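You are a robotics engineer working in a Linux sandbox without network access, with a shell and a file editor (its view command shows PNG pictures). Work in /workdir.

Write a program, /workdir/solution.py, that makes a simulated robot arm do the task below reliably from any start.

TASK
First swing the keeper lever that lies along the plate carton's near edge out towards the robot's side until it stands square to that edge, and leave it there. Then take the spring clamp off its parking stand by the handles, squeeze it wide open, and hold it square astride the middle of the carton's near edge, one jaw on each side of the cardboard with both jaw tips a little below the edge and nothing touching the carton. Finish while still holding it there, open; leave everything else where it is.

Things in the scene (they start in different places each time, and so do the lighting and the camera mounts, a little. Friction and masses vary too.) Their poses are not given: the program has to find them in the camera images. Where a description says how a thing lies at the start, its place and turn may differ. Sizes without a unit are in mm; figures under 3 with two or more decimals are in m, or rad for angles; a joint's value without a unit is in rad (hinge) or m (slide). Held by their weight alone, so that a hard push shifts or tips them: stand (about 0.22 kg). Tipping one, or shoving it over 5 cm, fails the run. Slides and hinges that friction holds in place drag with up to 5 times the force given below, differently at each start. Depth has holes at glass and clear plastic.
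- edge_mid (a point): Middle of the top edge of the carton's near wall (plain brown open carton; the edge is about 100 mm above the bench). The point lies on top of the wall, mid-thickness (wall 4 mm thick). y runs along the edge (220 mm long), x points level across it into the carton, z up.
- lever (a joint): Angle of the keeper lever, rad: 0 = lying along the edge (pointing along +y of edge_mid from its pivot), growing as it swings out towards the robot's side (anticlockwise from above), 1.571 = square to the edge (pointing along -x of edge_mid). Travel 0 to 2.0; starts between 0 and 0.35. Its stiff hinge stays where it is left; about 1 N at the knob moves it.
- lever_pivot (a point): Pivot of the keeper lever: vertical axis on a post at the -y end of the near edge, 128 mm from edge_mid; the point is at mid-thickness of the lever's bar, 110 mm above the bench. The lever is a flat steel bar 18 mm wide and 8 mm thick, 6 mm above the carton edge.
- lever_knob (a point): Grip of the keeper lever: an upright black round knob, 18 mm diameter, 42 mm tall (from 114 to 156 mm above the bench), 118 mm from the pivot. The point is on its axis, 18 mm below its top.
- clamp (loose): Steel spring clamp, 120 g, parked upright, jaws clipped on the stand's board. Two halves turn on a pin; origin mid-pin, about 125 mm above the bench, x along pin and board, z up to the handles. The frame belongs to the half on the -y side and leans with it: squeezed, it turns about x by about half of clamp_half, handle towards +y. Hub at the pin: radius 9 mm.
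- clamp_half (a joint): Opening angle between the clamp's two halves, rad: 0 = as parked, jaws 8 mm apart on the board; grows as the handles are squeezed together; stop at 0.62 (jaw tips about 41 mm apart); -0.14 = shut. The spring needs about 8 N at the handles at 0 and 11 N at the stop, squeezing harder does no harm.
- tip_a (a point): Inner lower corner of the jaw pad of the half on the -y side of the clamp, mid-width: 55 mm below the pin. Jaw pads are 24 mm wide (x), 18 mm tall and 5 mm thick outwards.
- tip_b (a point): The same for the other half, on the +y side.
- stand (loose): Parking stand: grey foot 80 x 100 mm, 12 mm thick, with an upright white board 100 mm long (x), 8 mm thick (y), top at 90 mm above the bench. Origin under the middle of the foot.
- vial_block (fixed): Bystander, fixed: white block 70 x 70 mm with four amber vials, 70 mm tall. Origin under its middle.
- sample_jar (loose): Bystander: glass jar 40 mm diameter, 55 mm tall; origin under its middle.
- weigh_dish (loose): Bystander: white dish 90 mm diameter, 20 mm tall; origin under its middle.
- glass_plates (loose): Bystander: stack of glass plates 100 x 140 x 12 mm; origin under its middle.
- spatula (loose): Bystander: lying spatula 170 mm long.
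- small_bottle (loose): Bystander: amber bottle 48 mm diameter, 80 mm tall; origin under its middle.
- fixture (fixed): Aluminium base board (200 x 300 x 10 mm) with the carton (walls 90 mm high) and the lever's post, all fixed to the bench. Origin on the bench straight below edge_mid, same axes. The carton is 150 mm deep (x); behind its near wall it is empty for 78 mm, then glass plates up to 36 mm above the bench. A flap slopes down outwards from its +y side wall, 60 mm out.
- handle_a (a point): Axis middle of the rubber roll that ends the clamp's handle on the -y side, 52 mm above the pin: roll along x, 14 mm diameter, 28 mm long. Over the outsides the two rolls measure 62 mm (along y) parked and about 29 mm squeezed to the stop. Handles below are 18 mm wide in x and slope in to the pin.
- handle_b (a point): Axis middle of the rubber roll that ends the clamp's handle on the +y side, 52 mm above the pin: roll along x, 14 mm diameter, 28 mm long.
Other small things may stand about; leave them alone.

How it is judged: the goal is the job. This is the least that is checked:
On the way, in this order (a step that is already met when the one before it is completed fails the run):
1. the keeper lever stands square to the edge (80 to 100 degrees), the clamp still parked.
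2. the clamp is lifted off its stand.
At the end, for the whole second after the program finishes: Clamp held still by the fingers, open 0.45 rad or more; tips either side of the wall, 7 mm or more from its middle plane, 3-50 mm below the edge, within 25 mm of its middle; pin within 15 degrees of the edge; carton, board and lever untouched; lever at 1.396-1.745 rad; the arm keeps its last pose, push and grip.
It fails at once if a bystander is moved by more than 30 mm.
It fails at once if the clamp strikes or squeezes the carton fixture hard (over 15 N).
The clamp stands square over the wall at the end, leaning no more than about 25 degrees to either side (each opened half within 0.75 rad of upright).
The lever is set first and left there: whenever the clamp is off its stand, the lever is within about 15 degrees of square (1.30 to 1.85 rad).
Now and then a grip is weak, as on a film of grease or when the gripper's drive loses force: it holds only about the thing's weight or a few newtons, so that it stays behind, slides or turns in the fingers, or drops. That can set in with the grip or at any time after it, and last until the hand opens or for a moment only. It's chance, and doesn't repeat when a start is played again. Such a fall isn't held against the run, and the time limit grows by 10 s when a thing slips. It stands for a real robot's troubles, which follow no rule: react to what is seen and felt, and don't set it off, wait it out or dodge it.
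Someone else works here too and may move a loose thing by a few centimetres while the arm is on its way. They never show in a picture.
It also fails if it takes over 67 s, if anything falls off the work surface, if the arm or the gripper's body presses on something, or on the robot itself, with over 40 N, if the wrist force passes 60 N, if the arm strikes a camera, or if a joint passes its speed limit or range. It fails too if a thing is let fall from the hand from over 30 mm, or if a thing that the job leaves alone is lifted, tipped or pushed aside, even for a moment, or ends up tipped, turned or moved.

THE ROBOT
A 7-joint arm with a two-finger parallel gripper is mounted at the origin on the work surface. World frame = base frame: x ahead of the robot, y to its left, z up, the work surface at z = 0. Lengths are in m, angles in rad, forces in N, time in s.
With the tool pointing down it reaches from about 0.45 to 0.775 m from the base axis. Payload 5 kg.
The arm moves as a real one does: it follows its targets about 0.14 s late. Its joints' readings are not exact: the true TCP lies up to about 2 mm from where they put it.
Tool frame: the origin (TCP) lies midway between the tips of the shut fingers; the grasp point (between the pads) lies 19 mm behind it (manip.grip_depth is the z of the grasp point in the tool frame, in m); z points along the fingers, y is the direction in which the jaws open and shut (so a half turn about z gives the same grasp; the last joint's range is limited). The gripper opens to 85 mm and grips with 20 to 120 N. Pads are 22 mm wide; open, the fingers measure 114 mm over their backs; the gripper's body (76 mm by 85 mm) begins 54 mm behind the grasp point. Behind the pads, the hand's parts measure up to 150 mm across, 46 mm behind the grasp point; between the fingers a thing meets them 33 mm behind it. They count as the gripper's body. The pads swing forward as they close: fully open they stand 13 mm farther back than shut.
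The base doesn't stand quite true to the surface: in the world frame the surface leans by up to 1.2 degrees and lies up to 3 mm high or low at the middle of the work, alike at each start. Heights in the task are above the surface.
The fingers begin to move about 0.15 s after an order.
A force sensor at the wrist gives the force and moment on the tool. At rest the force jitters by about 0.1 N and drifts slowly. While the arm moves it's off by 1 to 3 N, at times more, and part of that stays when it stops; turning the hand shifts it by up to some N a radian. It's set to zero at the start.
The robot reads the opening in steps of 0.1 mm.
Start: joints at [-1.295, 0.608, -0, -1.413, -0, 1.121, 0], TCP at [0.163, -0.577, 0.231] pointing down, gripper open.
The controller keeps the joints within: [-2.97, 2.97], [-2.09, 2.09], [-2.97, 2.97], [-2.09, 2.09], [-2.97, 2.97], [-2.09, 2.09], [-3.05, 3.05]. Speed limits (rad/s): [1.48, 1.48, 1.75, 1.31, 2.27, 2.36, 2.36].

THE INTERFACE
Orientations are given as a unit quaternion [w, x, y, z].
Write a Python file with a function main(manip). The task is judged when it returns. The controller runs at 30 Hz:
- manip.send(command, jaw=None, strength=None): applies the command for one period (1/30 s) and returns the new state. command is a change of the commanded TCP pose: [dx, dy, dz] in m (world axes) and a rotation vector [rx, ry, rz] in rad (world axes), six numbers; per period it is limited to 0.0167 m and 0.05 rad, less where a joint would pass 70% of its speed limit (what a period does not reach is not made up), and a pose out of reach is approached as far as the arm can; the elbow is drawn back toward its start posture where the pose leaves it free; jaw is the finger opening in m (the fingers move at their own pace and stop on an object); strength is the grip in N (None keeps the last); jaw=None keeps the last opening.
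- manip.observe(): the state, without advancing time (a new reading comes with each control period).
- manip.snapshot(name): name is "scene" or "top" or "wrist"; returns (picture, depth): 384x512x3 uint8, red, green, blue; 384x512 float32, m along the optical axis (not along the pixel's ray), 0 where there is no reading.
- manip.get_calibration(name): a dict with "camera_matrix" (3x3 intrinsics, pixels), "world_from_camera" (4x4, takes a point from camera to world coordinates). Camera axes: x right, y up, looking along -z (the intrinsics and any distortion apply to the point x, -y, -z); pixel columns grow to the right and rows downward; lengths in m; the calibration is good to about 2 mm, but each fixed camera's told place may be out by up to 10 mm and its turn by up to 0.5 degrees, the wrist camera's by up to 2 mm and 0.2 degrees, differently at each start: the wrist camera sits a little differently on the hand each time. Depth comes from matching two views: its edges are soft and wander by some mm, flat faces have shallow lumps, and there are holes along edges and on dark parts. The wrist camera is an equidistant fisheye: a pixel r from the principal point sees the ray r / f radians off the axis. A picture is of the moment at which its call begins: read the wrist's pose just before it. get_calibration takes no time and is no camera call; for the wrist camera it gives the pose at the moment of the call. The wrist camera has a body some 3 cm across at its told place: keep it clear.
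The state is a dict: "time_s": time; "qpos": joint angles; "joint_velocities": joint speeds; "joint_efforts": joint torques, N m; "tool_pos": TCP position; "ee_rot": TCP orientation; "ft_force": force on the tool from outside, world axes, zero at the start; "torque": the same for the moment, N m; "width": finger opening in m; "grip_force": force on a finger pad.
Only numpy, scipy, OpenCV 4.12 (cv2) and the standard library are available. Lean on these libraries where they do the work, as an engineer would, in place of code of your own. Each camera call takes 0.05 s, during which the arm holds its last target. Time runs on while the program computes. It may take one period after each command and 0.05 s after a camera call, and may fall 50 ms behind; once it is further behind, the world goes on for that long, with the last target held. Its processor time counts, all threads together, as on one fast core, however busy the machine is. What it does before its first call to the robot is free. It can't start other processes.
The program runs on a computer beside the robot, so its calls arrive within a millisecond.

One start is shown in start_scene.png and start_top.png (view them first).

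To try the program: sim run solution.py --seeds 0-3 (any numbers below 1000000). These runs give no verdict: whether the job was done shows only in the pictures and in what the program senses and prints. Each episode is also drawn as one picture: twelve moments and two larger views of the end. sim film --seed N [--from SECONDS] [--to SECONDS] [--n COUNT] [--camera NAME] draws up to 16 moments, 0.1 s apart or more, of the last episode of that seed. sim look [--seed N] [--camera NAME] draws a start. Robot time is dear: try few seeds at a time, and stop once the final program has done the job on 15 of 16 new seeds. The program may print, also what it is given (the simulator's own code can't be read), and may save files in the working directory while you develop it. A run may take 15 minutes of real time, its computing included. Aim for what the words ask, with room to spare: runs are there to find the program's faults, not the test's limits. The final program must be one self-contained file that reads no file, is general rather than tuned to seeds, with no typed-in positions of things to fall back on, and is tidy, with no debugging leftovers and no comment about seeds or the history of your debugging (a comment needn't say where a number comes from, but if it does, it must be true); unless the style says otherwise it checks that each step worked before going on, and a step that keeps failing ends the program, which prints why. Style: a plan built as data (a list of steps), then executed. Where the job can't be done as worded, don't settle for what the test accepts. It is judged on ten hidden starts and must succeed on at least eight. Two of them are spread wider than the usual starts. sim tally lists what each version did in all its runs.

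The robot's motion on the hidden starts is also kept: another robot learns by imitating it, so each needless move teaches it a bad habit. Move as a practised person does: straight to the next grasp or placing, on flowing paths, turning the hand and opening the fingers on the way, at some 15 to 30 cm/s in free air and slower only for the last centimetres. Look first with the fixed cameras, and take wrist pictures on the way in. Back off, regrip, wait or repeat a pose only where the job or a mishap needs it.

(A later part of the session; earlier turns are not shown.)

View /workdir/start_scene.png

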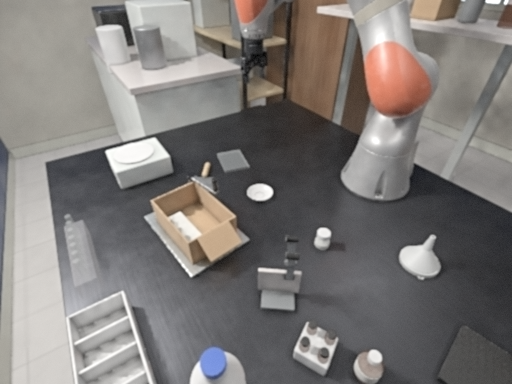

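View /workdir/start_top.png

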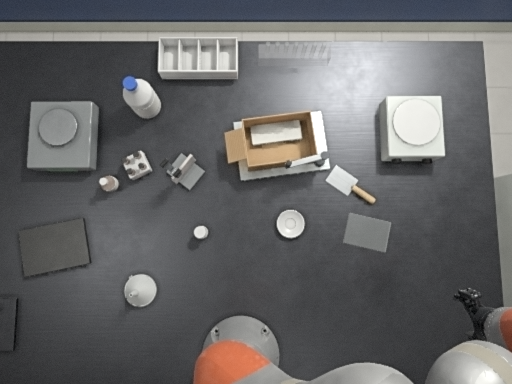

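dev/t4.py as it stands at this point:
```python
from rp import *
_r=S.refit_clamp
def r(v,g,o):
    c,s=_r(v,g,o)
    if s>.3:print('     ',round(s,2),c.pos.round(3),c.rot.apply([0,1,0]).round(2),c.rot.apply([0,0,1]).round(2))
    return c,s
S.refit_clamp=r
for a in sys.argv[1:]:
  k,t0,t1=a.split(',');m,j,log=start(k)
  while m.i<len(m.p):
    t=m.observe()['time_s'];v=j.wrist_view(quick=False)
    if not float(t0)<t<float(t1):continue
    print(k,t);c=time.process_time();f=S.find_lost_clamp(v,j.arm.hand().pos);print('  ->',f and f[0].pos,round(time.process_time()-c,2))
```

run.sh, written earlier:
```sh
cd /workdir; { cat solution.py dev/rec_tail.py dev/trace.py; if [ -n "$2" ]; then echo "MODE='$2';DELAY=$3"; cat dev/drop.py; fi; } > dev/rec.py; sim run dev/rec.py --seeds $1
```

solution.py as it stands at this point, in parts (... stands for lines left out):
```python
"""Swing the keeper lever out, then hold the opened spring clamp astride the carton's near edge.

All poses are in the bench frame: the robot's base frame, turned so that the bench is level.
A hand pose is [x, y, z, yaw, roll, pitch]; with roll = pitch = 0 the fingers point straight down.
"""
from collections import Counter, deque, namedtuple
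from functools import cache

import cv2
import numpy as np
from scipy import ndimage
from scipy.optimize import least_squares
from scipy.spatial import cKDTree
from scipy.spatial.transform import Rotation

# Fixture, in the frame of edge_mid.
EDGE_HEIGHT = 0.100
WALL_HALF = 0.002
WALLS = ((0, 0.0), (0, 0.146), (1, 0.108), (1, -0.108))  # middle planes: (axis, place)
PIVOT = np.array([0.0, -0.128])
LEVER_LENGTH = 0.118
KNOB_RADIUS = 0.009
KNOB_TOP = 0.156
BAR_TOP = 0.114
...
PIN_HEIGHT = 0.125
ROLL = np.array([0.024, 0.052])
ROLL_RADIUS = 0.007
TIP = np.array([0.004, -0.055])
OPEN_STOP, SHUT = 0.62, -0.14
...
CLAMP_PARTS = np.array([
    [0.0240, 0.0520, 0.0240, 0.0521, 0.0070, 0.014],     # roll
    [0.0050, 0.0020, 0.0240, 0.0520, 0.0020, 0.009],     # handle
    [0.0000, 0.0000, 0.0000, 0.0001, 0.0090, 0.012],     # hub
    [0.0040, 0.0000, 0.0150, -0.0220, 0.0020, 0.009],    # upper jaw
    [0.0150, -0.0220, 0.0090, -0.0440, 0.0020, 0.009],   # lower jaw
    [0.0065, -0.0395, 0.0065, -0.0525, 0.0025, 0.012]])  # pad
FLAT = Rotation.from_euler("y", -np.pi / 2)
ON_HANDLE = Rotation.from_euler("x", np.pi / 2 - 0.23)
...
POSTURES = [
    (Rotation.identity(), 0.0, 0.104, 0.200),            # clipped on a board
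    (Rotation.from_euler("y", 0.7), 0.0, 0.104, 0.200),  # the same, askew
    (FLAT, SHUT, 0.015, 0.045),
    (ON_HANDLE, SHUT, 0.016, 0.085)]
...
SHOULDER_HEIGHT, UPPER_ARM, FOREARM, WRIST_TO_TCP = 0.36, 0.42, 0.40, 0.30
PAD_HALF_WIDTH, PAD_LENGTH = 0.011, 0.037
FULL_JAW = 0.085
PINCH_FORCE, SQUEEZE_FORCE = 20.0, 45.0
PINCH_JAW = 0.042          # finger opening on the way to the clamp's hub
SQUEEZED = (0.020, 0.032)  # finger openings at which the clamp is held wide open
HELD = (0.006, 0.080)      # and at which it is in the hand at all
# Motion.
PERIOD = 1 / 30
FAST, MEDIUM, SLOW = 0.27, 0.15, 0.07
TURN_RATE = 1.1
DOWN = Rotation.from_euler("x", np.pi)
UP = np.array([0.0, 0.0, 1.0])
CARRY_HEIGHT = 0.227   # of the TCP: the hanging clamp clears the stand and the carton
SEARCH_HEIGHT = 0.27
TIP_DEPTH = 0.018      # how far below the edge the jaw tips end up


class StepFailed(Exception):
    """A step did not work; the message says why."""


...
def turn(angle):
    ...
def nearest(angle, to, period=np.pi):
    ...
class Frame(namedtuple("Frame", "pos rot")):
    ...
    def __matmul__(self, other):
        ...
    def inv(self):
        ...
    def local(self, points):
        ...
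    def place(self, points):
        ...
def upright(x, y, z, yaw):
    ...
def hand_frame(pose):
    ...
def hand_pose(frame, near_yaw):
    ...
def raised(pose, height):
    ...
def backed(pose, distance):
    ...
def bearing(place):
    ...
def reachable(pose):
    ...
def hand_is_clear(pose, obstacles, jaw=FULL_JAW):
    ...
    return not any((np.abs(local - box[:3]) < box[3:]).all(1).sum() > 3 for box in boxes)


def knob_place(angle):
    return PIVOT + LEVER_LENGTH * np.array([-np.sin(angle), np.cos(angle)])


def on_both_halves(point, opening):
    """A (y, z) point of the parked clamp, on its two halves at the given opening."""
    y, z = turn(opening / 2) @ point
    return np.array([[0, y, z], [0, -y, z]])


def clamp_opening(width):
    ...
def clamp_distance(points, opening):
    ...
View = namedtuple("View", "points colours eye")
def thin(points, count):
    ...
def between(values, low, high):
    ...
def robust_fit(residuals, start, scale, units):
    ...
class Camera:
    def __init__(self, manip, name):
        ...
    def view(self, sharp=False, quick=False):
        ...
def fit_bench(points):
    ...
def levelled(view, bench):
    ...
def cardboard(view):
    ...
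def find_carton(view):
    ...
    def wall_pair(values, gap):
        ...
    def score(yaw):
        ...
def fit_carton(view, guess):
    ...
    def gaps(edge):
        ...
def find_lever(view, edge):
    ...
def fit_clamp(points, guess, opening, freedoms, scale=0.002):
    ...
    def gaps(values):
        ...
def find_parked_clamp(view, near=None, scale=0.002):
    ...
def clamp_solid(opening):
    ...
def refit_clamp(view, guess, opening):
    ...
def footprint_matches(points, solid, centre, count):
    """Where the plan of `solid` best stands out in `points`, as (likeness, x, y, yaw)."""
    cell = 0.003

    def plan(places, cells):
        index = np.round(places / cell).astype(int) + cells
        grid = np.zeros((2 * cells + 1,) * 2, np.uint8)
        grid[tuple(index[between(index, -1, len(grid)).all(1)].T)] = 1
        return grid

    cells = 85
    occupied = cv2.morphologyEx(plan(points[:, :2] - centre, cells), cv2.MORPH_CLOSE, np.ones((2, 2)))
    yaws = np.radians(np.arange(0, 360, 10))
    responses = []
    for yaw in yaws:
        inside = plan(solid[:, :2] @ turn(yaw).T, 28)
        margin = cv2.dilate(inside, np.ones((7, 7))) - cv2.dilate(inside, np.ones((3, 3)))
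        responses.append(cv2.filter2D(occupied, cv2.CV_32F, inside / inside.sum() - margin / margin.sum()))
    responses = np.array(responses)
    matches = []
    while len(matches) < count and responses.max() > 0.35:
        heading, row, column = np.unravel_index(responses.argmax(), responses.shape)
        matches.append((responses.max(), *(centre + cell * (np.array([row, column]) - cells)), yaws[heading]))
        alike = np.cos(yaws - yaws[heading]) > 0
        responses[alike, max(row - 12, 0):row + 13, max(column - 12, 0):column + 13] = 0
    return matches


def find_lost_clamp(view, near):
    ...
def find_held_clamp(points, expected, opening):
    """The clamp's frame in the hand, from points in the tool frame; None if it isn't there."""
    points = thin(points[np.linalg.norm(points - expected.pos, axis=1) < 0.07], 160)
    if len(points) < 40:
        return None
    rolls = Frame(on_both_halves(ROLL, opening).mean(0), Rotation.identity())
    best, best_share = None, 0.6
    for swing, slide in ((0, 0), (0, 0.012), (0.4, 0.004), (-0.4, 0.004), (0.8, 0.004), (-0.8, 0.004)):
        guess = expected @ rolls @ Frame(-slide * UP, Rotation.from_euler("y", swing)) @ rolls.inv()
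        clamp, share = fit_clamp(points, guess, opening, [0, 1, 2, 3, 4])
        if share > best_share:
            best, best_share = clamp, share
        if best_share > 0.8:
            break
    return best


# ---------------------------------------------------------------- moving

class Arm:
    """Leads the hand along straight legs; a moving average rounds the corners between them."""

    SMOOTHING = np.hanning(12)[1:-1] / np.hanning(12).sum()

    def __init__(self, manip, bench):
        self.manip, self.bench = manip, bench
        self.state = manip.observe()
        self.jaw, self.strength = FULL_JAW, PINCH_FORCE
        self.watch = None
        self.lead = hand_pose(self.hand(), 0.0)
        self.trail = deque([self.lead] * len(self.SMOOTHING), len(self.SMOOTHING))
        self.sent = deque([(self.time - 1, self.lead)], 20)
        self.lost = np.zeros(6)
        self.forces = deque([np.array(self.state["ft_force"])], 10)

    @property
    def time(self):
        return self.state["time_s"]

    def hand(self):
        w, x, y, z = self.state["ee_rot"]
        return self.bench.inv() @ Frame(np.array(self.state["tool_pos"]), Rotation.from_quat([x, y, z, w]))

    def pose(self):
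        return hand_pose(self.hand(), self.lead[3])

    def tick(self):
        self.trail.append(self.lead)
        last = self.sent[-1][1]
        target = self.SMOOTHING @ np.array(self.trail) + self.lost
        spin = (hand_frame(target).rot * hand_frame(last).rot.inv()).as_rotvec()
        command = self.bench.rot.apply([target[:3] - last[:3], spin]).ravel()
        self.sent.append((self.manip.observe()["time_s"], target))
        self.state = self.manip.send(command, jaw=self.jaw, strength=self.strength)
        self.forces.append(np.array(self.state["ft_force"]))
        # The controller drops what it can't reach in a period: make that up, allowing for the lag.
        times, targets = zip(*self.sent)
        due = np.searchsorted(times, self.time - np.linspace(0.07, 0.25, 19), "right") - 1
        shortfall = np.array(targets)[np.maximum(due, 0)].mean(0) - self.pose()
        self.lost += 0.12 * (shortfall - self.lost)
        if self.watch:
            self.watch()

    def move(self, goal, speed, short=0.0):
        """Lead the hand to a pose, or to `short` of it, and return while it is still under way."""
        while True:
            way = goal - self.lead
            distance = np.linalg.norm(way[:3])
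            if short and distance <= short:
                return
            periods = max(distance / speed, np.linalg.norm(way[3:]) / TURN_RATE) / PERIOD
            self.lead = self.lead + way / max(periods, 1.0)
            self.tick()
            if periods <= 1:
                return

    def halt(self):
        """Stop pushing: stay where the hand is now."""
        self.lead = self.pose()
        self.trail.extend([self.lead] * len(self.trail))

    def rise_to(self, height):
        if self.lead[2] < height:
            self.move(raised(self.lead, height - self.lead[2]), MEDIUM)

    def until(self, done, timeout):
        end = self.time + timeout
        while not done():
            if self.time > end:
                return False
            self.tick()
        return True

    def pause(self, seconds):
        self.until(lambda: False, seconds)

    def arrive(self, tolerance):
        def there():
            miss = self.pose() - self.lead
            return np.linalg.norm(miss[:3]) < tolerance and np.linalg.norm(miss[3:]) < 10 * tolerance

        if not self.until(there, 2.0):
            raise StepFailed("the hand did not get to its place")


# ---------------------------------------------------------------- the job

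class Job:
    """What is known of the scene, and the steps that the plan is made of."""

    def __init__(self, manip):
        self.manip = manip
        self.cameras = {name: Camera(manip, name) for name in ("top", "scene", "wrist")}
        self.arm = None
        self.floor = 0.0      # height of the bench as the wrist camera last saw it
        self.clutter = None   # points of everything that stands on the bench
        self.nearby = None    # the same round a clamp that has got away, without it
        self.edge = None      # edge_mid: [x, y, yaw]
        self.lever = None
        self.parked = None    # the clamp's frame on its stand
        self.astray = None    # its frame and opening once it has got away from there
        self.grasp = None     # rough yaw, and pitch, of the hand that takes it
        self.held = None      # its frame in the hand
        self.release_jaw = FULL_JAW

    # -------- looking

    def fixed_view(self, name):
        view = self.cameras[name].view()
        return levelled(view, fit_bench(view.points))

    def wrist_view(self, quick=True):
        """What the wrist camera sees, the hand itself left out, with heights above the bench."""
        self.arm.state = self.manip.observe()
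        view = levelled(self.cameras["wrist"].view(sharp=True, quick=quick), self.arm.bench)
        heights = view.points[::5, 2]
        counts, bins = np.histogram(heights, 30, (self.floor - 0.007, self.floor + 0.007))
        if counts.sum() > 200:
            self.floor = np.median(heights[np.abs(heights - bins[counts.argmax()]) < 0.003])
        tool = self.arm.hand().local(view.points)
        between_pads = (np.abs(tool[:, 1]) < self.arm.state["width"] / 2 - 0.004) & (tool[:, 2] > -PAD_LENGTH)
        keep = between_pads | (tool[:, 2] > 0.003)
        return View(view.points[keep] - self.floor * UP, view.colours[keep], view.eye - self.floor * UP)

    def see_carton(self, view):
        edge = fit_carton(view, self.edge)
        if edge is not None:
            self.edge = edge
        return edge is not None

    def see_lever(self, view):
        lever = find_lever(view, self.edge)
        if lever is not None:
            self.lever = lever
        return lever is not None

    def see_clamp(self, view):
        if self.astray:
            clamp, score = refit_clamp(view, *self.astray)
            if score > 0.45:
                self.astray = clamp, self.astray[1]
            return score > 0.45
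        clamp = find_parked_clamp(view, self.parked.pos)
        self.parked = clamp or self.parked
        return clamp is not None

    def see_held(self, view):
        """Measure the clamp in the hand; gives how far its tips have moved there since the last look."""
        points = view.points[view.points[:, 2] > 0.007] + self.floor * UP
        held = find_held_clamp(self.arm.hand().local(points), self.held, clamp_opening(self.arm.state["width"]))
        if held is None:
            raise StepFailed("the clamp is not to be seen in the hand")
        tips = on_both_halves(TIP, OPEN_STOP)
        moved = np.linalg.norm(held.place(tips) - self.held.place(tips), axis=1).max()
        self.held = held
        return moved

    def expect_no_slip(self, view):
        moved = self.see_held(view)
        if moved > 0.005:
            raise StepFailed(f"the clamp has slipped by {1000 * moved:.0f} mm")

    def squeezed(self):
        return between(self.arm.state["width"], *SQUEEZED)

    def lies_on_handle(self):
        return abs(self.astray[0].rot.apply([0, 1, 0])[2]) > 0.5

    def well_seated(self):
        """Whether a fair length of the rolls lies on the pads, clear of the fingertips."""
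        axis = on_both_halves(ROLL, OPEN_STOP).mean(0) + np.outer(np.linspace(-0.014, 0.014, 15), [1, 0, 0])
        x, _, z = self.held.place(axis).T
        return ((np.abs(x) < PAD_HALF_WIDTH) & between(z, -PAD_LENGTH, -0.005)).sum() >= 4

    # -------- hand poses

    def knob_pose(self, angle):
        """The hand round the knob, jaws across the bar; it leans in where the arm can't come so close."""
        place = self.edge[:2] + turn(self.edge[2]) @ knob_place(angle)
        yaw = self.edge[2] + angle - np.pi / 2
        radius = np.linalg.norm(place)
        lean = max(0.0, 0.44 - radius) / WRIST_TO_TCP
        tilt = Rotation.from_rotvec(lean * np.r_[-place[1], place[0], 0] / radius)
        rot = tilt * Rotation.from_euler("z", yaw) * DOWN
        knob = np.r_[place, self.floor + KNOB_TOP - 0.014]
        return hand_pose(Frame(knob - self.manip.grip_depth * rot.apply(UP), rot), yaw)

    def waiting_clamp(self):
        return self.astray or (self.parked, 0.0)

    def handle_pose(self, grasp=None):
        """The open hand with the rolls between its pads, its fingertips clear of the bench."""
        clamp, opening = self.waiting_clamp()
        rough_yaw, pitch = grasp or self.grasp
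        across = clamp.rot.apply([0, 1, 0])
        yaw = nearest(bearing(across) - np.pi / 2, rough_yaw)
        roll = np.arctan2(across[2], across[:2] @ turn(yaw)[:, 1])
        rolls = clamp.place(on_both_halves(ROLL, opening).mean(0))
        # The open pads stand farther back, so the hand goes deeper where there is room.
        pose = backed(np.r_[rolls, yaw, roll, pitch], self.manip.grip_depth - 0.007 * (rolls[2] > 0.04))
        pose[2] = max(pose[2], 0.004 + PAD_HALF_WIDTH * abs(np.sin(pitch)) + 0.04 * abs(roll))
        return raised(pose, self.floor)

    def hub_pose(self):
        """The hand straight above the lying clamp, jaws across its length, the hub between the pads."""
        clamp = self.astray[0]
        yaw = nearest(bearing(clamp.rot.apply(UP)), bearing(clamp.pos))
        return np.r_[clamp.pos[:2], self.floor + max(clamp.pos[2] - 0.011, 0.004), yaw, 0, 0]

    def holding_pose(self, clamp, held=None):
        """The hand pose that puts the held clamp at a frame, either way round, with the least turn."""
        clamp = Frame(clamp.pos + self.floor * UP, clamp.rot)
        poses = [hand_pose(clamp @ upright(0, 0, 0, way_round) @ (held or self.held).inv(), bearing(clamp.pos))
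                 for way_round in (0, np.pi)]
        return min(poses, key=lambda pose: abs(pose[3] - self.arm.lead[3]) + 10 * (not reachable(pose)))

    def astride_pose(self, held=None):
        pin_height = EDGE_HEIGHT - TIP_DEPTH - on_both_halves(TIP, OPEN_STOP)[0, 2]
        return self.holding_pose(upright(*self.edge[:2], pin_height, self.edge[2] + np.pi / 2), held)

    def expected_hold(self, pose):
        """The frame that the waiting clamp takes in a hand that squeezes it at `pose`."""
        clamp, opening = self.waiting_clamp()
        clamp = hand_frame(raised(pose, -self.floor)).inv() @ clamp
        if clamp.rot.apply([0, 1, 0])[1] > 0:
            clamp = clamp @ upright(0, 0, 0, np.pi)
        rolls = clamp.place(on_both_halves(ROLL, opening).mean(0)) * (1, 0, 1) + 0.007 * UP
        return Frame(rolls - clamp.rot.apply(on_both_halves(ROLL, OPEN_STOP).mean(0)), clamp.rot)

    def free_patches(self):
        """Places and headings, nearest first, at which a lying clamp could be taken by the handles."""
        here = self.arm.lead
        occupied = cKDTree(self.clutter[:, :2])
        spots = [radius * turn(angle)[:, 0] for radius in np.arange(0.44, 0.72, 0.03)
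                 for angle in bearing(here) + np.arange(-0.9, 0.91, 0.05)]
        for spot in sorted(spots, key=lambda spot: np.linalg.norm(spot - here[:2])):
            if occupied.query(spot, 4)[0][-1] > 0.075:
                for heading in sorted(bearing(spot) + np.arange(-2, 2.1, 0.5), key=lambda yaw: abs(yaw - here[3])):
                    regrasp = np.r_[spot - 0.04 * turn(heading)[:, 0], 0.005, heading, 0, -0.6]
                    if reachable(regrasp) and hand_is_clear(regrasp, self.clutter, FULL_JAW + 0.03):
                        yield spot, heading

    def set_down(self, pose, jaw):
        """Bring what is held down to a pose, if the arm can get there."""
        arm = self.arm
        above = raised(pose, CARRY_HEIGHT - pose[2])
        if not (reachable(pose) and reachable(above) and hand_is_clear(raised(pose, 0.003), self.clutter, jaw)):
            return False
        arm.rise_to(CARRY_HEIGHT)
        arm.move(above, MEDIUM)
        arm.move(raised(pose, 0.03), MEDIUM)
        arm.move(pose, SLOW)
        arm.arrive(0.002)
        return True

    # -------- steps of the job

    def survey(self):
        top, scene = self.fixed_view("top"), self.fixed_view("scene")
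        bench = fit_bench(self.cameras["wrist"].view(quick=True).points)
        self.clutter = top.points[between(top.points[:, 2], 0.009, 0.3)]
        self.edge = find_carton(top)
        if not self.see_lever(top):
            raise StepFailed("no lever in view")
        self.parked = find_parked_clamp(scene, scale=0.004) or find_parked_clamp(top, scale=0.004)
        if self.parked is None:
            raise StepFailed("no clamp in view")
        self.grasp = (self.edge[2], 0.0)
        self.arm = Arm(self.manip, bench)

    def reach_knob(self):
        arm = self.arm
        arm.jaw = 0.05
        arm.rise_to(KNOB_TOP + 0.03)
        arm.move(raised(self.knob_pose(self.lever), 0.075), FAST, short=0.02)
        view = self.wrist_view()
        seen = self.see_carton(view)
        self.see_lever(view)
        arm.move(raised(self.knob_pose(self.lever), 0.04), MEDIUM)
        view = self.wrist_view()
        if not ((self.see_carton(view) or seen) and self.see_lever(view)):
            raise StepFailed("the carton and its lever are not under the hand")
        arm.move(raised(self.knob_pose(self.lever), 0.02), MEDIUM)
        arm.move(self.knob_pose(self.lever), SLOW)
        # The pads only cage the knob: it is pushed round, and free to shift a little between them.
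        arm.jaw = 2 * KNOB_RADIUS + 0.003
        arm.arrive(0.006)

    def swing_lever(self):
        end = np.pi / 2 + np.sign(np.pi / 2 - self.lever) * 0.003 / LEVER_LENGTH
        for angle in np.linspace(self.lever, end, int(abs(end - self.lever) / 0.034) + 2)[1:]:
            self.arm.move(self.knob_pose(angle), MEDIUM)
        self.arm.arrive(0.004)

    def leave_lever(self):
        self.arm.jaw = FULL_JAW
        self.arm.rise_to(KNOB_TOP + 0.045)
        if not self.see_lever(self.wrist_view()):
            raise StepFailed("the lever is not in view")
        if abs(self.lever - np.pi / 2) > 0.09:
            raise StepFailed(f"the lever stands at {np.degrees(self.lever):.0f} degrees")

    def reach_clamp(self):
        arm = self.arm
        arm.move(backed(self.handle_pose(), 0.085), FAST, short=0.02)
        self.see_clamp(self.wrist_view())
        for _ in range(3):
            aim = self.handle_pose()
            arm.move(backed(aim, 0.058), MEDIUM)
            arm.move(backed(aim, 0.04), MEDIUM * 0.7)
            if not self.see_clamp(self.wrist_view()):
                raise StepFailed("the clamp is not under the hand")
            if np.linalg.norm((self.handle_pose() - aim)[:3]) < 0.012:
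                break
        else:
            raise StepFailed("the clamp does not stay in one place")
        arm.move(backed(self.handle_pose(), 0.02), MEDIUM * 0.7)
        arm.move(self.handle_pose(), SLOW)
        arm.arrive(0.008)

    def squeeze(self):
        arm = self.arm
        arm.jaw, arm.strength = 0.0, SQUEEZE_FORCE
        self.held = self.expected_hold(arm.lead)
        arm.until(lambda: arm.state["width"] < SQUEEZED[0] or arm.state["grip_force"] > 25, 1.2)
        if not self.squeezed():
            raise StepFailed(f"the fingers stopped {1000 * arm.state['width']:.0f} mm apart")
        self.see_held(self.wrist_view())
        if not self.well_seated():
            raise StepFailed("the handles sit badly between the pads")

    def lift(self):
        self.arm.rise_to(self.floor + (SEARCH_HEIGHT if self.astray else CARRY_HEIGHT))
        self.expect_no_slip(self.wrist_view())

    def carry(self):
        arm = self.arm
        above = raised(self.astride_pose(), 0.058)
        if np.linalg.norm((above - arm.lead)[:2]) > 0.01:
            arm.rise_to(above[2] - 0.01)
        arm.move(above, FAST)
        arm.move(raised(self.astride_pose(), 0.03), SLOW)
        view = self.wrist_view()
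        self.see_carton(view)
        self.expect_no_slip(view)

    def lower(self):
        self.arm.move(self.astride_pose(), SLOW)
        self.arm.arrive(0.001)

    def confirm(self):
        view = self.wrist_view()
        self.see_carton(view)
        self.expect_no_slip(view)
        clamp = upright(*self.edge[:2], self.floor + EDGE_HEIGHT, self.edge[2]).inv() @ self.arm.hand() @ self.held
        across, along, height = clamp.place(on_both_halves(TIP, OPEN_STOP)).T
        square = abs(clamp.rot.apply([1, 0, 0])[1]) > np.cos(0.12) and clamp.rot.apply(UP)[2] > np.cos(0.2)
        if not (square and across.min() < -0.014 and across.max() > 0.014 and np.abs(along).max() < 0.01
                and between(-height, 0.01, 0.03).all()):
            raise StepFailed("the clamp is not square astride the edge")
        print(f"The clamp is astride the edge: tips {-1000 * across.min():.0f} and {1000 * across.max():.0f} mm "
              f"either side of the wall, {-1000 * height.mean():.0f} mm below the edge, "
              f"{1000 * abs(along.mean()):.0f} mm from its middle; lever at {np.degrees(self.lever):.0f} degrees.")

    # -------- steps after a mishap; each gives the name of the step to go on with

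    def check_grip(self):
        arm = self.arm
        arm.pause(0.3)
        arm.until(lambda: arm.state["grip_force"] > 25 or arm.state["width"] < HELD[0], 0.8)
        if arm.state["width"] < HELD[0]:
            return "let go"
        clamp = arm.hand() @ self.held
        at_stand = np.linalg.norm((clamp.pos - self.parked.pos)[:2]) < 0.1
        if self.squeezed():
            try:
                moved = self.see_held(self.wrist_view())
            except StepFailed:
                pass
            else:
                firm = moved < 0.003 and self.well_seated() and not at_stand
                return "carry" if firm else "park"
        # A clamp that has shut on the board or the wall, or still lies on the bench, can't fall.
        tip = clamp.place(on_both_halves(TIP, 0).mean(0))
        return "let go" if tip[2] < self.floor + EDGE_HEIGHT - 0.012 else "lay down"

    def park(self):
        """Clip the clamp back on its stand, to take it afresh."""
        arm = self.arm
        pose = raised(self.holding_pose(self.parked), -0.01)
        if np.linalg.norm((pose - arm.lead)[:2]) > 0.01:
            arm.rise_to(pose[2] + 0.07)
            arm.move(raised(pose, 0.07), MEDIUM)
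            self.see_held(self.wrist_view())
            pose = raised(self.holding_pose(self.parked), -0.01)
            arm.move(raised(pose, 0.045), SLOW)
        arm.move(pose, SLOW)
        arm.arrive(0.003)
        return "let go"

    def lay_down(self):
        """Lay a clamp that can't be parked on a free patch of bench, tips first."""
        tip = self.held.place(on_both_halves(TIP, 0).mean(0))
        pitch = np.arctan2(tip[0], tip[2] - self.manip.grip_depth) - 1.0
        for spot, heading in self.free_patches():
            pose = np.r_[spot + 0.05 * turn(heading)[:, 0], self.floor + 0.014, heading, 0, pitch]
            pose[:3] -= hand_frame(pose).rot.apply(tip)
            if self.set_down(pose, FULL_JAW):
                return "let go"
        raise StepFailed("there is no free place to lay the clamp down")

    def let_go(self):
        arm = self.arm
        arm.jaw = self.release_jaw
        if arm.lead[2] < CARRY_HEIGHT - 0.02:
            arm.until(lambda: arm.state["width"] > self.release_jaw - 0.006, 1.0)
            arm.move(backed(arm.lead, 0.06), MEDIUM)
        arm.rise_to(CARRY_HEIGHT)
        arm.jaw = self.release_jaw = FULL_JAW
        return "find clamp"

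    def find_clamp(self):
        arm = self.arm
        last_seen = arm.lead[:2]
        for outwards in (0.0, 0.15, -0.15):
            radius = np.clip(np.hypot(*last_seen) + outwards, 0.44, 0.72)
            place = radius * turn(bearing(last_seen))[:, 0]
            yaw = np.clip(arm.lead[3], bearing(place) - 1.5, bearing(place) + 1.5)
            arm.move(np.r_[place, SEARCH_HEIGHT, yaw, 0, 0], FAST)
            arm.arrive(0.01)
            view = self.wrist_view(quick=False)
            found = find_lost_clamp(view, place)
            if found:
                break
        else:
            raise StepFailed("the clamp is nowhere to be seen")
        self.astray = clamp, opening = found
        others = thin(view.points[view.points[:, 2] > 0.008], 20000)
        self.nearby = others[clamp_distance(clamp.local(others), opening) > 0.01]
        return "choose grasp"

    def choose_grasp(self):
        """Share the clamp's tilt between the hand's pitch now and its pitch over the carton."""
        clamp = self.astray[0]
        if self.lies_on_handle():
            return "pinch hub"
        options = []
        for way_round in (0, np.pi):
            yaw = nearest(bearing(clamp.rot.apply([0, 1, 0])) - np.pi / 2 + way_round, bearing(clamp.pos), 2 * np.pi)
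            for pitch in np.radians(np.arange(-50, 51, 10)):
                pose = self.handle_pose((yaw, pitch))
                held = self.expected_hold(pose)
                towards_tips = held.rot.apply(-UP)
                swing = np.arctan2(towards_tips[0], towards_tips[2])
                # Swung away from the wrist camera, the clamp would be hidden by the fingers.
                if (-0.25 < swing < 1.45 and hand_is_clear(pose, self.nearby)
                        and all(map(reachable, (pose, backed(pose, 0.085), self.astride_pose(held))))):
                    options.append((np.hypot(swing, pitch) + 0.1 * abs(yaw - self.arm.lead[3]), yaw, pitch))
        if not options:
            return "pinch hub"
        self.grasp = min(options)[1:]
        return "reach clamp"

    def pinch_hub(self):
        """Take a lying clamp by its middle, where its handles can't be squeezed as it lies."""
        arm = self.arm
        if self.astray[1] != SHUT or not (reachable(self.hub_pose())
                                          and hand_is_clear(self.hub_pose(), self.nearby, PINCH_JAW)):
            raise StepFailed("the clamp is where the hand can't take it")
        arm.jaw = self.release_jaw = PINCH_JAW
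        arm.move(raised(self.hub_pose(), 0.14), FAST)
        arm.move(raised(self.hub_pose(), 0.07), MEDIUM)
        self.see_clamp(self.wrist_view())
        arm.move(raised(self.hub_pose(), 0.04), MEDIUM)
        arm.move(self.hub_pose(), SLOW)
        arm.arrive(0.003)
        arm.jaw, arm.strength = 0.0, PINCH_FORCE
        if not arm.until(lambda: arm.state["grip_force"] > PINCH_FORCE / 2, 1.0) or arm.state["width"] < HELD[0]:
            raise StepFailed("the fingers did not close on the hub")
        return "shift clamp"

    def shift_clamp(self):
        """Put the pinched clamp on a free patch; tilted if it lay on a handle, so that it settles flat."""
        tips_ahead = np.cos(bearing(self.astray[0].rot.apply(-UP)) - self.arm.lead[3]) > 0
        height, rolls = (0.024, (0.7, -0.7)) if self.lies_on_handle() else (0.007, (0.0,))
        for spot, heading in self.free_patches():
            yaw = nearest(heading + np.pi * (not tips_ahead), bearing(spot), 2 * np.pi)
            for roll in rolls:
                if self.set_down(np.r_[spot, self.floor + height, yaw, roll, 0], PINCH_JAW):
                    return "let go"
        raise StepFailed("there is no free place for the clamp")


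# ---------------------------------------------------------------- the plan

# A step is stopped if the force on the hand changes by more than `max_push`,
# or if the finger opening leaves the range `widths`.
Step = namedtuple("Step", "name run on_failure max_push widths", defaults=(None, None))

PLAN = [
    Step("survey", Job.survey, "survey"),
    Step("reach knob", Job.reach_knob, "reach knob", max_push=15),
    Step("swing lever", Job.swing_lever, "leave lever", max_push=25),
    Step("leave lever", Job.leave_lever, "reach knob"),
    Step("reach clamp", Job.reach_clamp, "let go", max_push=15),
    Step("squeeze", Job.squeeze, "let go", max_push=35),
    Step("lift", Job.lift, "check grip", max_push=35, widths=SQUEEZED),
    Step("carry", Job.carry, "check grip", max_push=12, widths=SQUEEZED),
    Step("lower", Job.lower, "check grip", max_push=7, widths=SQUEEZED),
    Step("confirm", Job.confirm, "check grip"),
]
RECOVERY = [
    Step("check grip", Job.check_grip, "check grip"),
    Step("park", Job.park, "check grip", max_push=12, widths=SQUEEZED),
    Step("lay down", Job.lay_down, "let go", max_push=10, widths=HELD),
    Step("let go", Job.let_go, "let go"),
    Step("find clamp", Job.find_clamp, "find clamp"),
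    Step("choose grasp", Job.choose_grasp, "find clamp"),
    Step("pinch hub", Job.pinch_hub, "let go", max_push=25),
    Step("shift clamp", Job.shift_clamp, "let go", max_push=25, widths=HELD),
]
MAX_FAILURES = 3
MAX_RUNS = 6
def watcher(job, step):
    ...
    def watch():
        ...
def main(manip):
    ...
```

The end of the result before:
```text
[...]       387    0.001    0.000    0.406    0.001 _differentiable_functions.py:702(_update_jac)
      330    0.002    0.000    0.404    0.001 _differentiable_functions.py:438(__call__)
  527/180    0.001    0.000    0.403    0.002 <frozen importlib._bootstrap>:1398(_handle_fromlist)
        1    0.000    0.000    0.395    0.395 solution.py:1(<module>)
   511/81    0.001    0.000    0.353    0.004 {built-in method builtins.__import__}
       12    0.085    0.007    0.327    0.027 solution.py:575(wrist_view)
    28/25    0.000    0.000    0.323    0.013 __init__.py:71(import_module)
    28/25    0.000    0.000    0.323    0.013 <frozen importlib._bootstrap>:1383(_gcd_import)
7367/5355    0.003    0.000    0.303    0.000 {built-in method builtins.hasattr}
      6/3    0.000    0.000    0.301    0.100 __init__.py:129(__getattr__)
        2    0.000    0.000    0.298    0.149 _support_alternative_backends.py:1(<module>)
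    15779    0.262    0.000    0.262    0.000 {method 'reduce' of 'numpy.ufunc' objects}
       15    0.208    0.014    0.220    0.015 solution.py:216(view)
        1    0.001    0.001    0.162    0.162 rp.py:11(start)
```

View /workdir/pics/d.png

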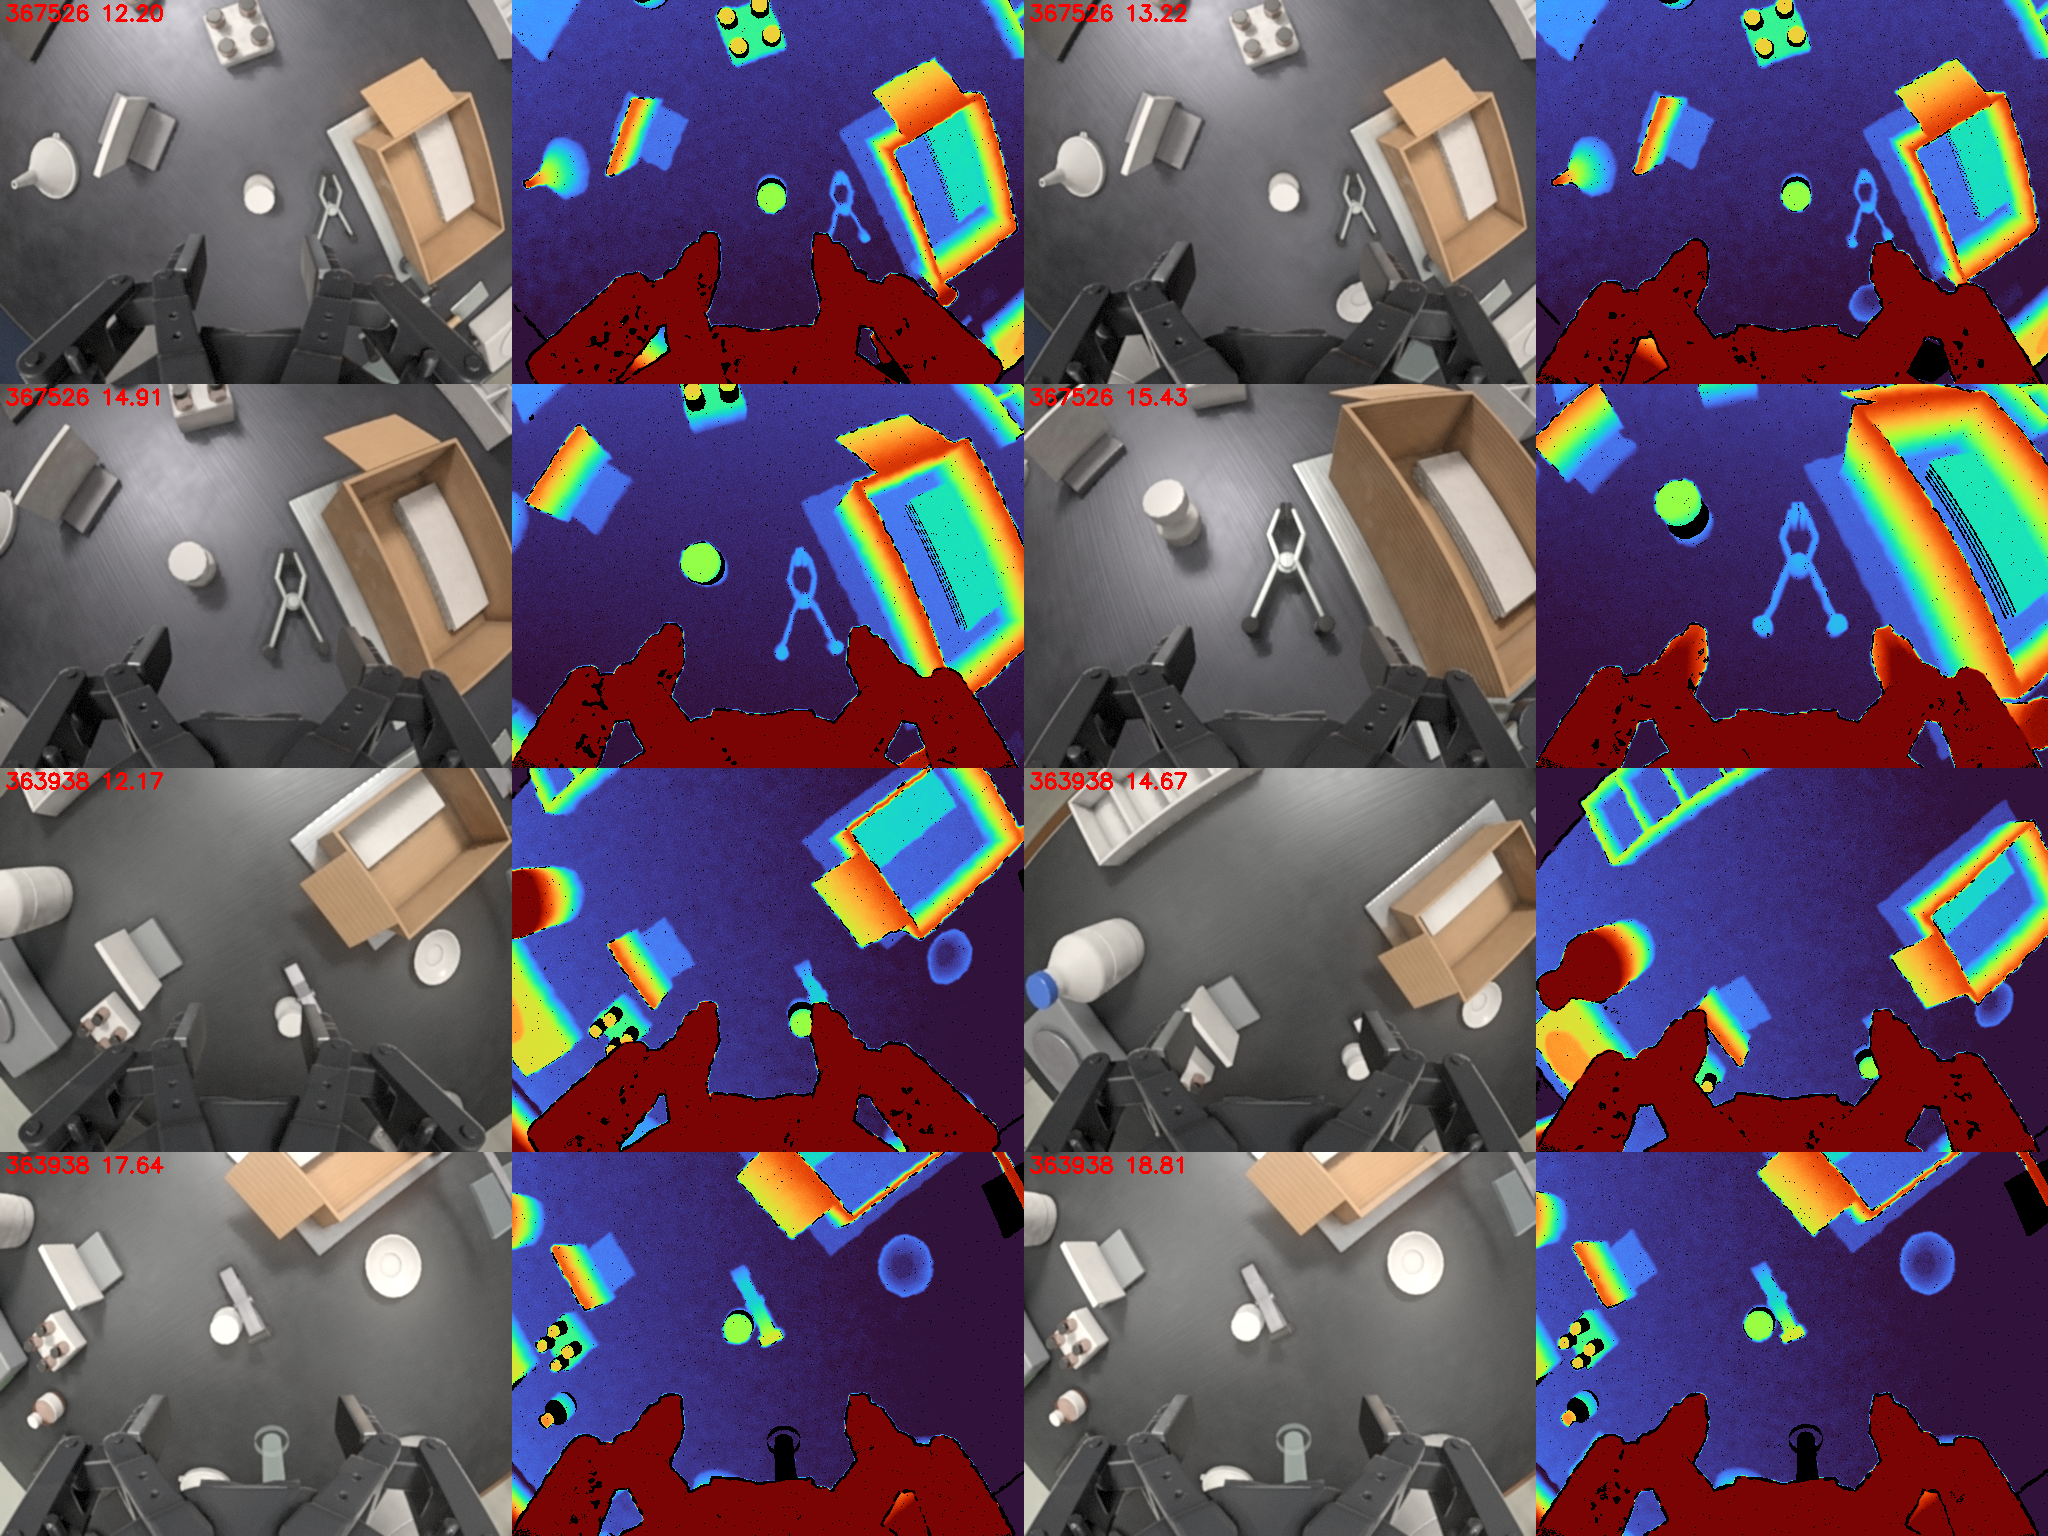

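```bash
cd /workdir; python3 - <<'E'
s=open('solution.py').read()
def rep(a,b):
    global s
    assert a in s,a
    s=s.replace(a,b)
def cut(a,b,new):
    global s
    i=s.index(a);j=s.index(b,i);s=s[:i]+new+s[j:]
rep("from scipy import ndimage\n","from scipy import ndimage, signal\n")
cut("    responses = []\n","    matches = []",'''    reach = 28
    kernels = []
    for yaw in yaws:
        inside = plan(solid[:, :2] @ turn(yaw).T, reach)
        margin = cv2.dilate(inside, np.ones((7, 7))) - cv2.dilate(inside, np.ones((3, 3)))
        kernels.append((inside / inside.sum() - margin / margin.sum())[::-1, ::-1])
    responses = signal.fftconvolve(np.float32([occupied]), np.float32(kernels), axes=(1, 2))
    responses = responses[:, reach:-reach, reach:-reach]
''')
rep("SEARCH_HEIGHT = 0.27\n","SEARCH_HEIGHT = 0.30   # and the wrist camera overlooks where it may have fallen\n")
rep("(SEARCH_HEIGHT if self.astray else CARRY_HEIGHT)","CARRY_HEIGHT + (0.04 if self.astray else 0)")
rep('''        self.clutter = top.points[between(top.points[:, 2], 0.009, 0.3)]
''','')
rep('''        self.grasp = (self.edge[2], 0.0)
''','''        standing = top.points[between(top.points[:, 2], 0.009, 0.3)]
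        self.clutter = standing[np.linalg.norm(standing - self.parked.pos - 0.035 * UP, axis=1) > 0.06]
        self.grasp = (self.edge[2], 0.0)
''')
rep('''            raise StepFailed(f"the lever stands at {np.degrees(self.lever):.0f} degrees")
''','''            raise StepFailed(f"the lever stands at {np.degrees(self.lever):.0f} degrees")
        self.clutter = np.vstack([self.clutter, upright(*self.edge[:2], 0, self.edge[2]).place(lever_solid(self.lever))])
''')
rep('''def on_both_halves''','''def lever_solid(angle):
    """Points on the lever's bar and knob, in the fixture's frame."""
    bar = np.linspace(np.r_[PIVOT, BAR_TOP], np.r_[knob_place(angle), BAR_TOP], 30)
    knob = np.linspace(bar[-1], np.r_[knob_place(angle), KNOB_TOP], 10)
    ring = KNOB_RADIUS * Rotation.from_euler("z", np.arange(8) * np.pi / 4).apply([1, 0, 0])
    return (np.vstack([bar, knob])[:, None] + ring).reshape(-1, 3)


def on_both_halves''')
rep('''        self.nearby = others[clamp_distance(clamp.local(others), opening) > 0.01]
''','''        # The fingers hide part of the wrist's view; the survey fills that in farther off.
        farther = np.linalg.norm(self.clutter[:, :2] - clamp.pos[:2], axis=1) > 0.09
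        self.nearby = np.vstack([others[clamp_distance(clamp.local(others), opening) > 0.01], self.clutter[farther]])
''')
rep("(0.0, 0.15, -0.15)","(0.0, -0.13, 0.13)")
rep('''            arm.move(np.r_[place, SEARCH_HEIGHT, yaw, 0, 0], FAST)
            arm.arrive(0.01)
''','''            arm.move(np.r_[place, SEARCH_HEIGHT, yaw, 0, 0], FAST)
            arm.arrive(0.01)
            arm.until(lambda: arm.state["width"] > 0.08, 0.5)
''')
rep("0.44, 0.72)\n            place","0.42, 0.72)\n            place")
cut("    def hub_pose","    def holding_pose",'''    def pinch_pose(self, towards_tips, skew):
        """The hand straight above the lying clamp, jaws across its length, at or beyond its hub."""
        clamp = self.astray[0]
        place = clamp.place(-towards_tips * UP)
        yaw = nearest(bearing(clamp.rot.apply(UP)), bearing(clamp.pos)) + skew
        return np.r_[place[:2], self.floor + max(place[2] - 0.011, 0.004), yaw, 0, 0]

''')
cut("    def pinch_hub","        arm.arrive(0.003)\n        arm.jaw, arm.strength = 0.0, PINCH",'''    def pinch(self):
        """Take a lying clamp by its hub or jaws, where its handles can't be squeezed as it lies."""
        arm = self.arm
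        for hold in product((0.0, 0.015, 0.03, 0.042), (0.0, 0.25, -0.25)):
            pose = self.pinch_pose(*hold)
            if self.astray[1] == SHUT and reachable(pose) and hand_is_clear(pose, self.nearby, PINCH_JAW):
                break
        else:
            raise StepFailed("the clamp is where the hand can't take it")
        arm.jaw = self.release_jaw = PINCH_JAW
        arm.move(raised(pose, 0.17), FAST)
        arm.move(raised(pose, 0.08), MEDIUM)
        self.see_clamp(self.wrist_view())
        arm.move(raised(self.pinch_pose(*hold), 0.045), MEDIUM)
        arm.move(self.pinch_pose(*hold), SLOW)
''')
rep("did not close on the hub","did not close on the clamp")
s=s.replace('"pinch hub"','"pinch"').replace("Job.pinch_hub","Job.pinch")
rep("from functools import cache\n","from functools import cache\nfrom itertools import product\n")
rep('''        height, rolls = (0.024, (0.7, -0.7)) if self.lies_on_handle() else (0.007, (0.0,))
''','''        height, rolls = (0.024, (0.7, -0.7)) if self.lies_on_handle() else (0.006, (0.0,))
''')
open('solution.py','w').write(s)
E
cd dev;  python3 t4.py 367526,12,15 363938,16,21.5 | grep -e '->'; cd ..
bash dev/run.sh 13-14 drop 1.0 | grep -v -E "survey|knob|lever  "
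```

```text
  -> [0.5089 0.0006 0.0118] 0.62
  -> [ 0.5086 -0.0005  0.0123] 0.54
  -> [ 0.5087 -0.001   0.0128] 0.58
  -> [0.4649 0.0801 0.0225] 0.58
  -> [0.4642 0.0796 0.0224] 0.59
  -> [0.4648 0.0803 0.0225] 0.55
seed 13: ran (28.52 s, 1.16 s of it while the program computed)
  peaks (forces smoothed over 0.04 s; joint_speed as a share of its limit): {'wrist_N': 40.08, 'joint_speed': 0.54}
  printed:
     . reach clamp  8.87 [ 0.372  0.265  0.155  0.448 -0.     0.   ] w0.085 clamp [0.372 0.266 0.124] y [-0.43  0.9   0.  ] z [0. 0. 1.]
     . squeeze      9.48 [ 0.372  0.265  0.148  0.449 -0.     0.   ] w0.026 held [ 0.    -0.001  0.039] [0.04 0.01 0.  ]
     . lift         10.07 [ 0.372  0.266  0.185  0.449 -0.    -0.   ] w0.026 held [ 0.    -0.001  0.039] [0.04 0.01 0.  ]
     . carry        10.70 [ 0.422  0.188  0.226  0.698 -0.009 -0.001] w0.037 held [ 0.    -0.001  0.039] [0.04 0.01 0.  ]
    'carry' failed: the grip changed to 37 mm.
     . check grip   11.70 [ 0.465  0.122  0.227  0.91  -0.017 -0.003] w0.004 held [ 0.    -0.001  0.039] [0.04 0.01 0.  ]
     . let go       11.73 [ 0.465  0.122  0.227  0.91  -0.017 -0.003] w0.001 held [ 0.    -0.001  0.039] [0.04 0.01 0.  ]
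     . find clamp   12.82 [ 0.465  0.122  0.297  0.91  -0.001 -0.001] w0.085 clamp [ 0.507 -0.002  0.012] y [-0.88  0.48  0.03] z [-0.48 -0.88  0.01]
     . choose grasp 12.82 [ 0.465  0.122  0.297  0.91  -0.001 -0.001] w0.085 [ 1.07 -0.17]
     . reach clamp  15.08 [ 0.485 -0.044  0.011  1.086 -0.003 -0.175] w0.085 clamp [ 0.508 -0.001  0.013] y [-0.88  0.47 -0.  ] z [-0.47 -0.88  0.02]
     . squeeze      15.70 [ 0.486 -0.043  0.005  1.086 -0.004 -0.175] w0.026 held [0.054 0.    0.01 ] [ 0.   -1.37 -0.  ]
    'squeeze' failed: the clamp is not to be seen in the hand.
     . let go       17.73 [ 0.481 -0.052  0.184  1.086 -0.003 -0.175] w0.085 held [0.054 0.    0.01 ] [ 0.   -1.37 -0.  ]
     . find clamp   18.67 [ 0.481 -0.052  0.292  1.087 -0.001 -0.019] w0.085 clamp [ 0.508 -0.002  0.013] y [-0.9   0.44  0.02] z [-0.44 -0.9   0.02]
     . choose grasp 18.67 [ 0.481 -0.052  0.292  1.087 -0.001 -0.019] w0.085 [ 1.11 -0.17]
     . reach clamp  20.70 [ 0.486 -0.046  0.011  1.111  0.002 -0.174] w0.085 clamp [ 0.508 -0.003  0.013] y [-0.9   0.44  0.  ] z [-0.44 -0.9   0.02]
     . squeeze      21.32 [ 0.487 -0.046  0.005  1.11   0.001 -0.175] w0.026 held [ 0.054 -0.     0.01 ] [ 0.   -1.38 -0.  ]
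    'squeeze' failed: the clamp is not to be seen in the hand.
     . let go       23.38 [ 0.482 -0.055  0.184  1.11   0.002 -0.175] w0.085 held [ 0.054 -0.     0.01 ] [ 0.   -1.38 -0.  ]
     . find clamp   24.45 [ 0.482 -0.055  0.292  1.111 -0.001 -0.019] w0.085 clamp [ 0.506 -0.004  0.013] y [-0.88  0.47 -0.01] z [-0.47 -0.88  0.01]
     . choose grasp 24.45 [ 0.482 -0.055  0.292  1.111 -0.001 -0.019] w0.085 [ 1.08 -0.17]
     . reach clamp  26.48 [ 0.484 -0.046  0.011  1.108 -0.002 -0.174] w0.085 clamp [ 0.505 -0.003  0.013] y [-0.89  0.45 -0.  ] z [-0.45 -0.89  0.02]
     . squeeze      27.17 [ 0.485 -0.045  0.005  1.108 -0.004 -0.175] w0.026 held [0.054 0.    0.01 ] [ 0.   -1.38 -0.  ]
    'squeeze' failed: the clamp is not to be seen in the hand.
    Giving up: 'squeeze' has failed 3 times.
    REC 367526 5.655026782 5.656772282 1 1
seed 14: ran (15.71 s, 1.79 s of it while the program computed)
  peaks (forces smoothed over 0.04 s; joint_speed as a share of its limit): {'wrist_N': 3.24, 'joint_speed': 0.48}
  printed:
     . reach clamp  8.94 [ 0.626  0.26   0.151 -0.005 -0.     0.   ] w0.085 clamp [0.626 0.26  0.124] y [0.01 1.   0.  ] z [0. 0. 1.]
     . squeeze      9.56 [ 0.626  0.26   0.144 -0.006 -0.    -0.   ] w0.026 held [0.001 0.002 0.04 ] [-0.02  0.   -0.  ]
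     . lift         10.14 [ 0.626  0.26   0.181 -0.006  0.    -0.   ] w0.026 held [0.001 0.002 0.039] [-0.01  0.01 -0.  ]
     . carry        10.78 [ 0.605  0.17   0.222 -0.293  0.003 -0.002] w0.037 held [0.001 0.002 0.039] [-0.01  0.01 -0.  ]
    'carry' failed: the grip changed to 37 mm.
     . check grip   11.78 [ 0.586  0.094  0.222 -0.537  0.006 -0.005] w0.004 held [0.001 0.002 0.039] [-0.01  0.01 -0.  ]
     . let go       11.81 [ 0.586  0.094  0.222 -0.537  0.006 -0.005] w0.001 held [0.001 0.002 0.039] [-0.01  0.01 -0.  ]
     . find clamp   13.07 [ 0.586  0.094  0.297 -0.537  0.001 -0.001] w0.085 clamp [0.5   0.037 0.013] y [-0.57  0.82 -0.02] z [-0.82 -0.57  0.03]
     . choose grasp 13.07 [ 0.586  0.094  0.297 -0.537  0.001 -0.001] w0.085 [0.2 0. ]
     . pinch        13.12 [ 0.586  0.094  0.297 -0.537  0.001 -0.001] w0.085 held [0.001 0.002 0.039] [-0.01  0.01 -0.  ]
    'pinch' failed: the clamp is where the hand can't take it.
     . let go       13.12 [ 0.586  0.094  0.297 -0.537  0.001 -0.001] w0.085 held [0.001 0.002 0.039] [-0.01  0.01 -0.  ]
     . find clamp   13.77 [ 0.586  0.094  0.299 -0.537 -0.     0.   ] w0.085 clamp [0.501 0.038 0.012] y [-0.57  0.82  0.02] z [-0.82 -0.57  0.01]
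     . choose grasp 13.77 [ 0.586  0.094  0.299 -0.537 -0.     0.   ] w0.085 [0.2 0. ]
     . pinch        13.86 [ 0.586  0.094  0.299 -0.537 -0.     0.   ] w0.085 held [0.001 0.002 0.039] [-0.01  0.01 -0.  ]
    'pinch' failed: the clamp is where the hand can't take it.
     . let go       13.86 [ 0.586  0.094  0.299 -0.537 -0.     0.   ] w0.085 held [0.001 0.002 0.039] [-0.01  0.01 -0.  ]
     . find clamp   14.33 [ 0.586  0.094  0.3   -0.537 -0.     0.   ] w0.085 clamp [0.501 0.038 0.012] y [-0.57  0.82 -0.02] z [-0.82 -0.57  0.03]
     . choose grasp 14.33 [ 0.586  0.094  0.3   -0.537 -0.     0.   ] w0.085 [0.2 0. ]
     . pinch        14.41 [ 0.586  0.094  0.3   -0.537 -0.     0.   ] w0.085 held [0.001 0.002 0.039] [-0.01  0.01 -0.  ]
    'pinch' failed: the clamp is where the hand can't take it.
    Giving up: 'pinch' has failed 3 times.
    REC 363938 4.144024296 4.145601906 1 1
seed 13 drawn, picture: /workdir/pics/film_34_13.png
seed 14 drawn, picture: /workdir/pics/film_34_14.png
2 run
```

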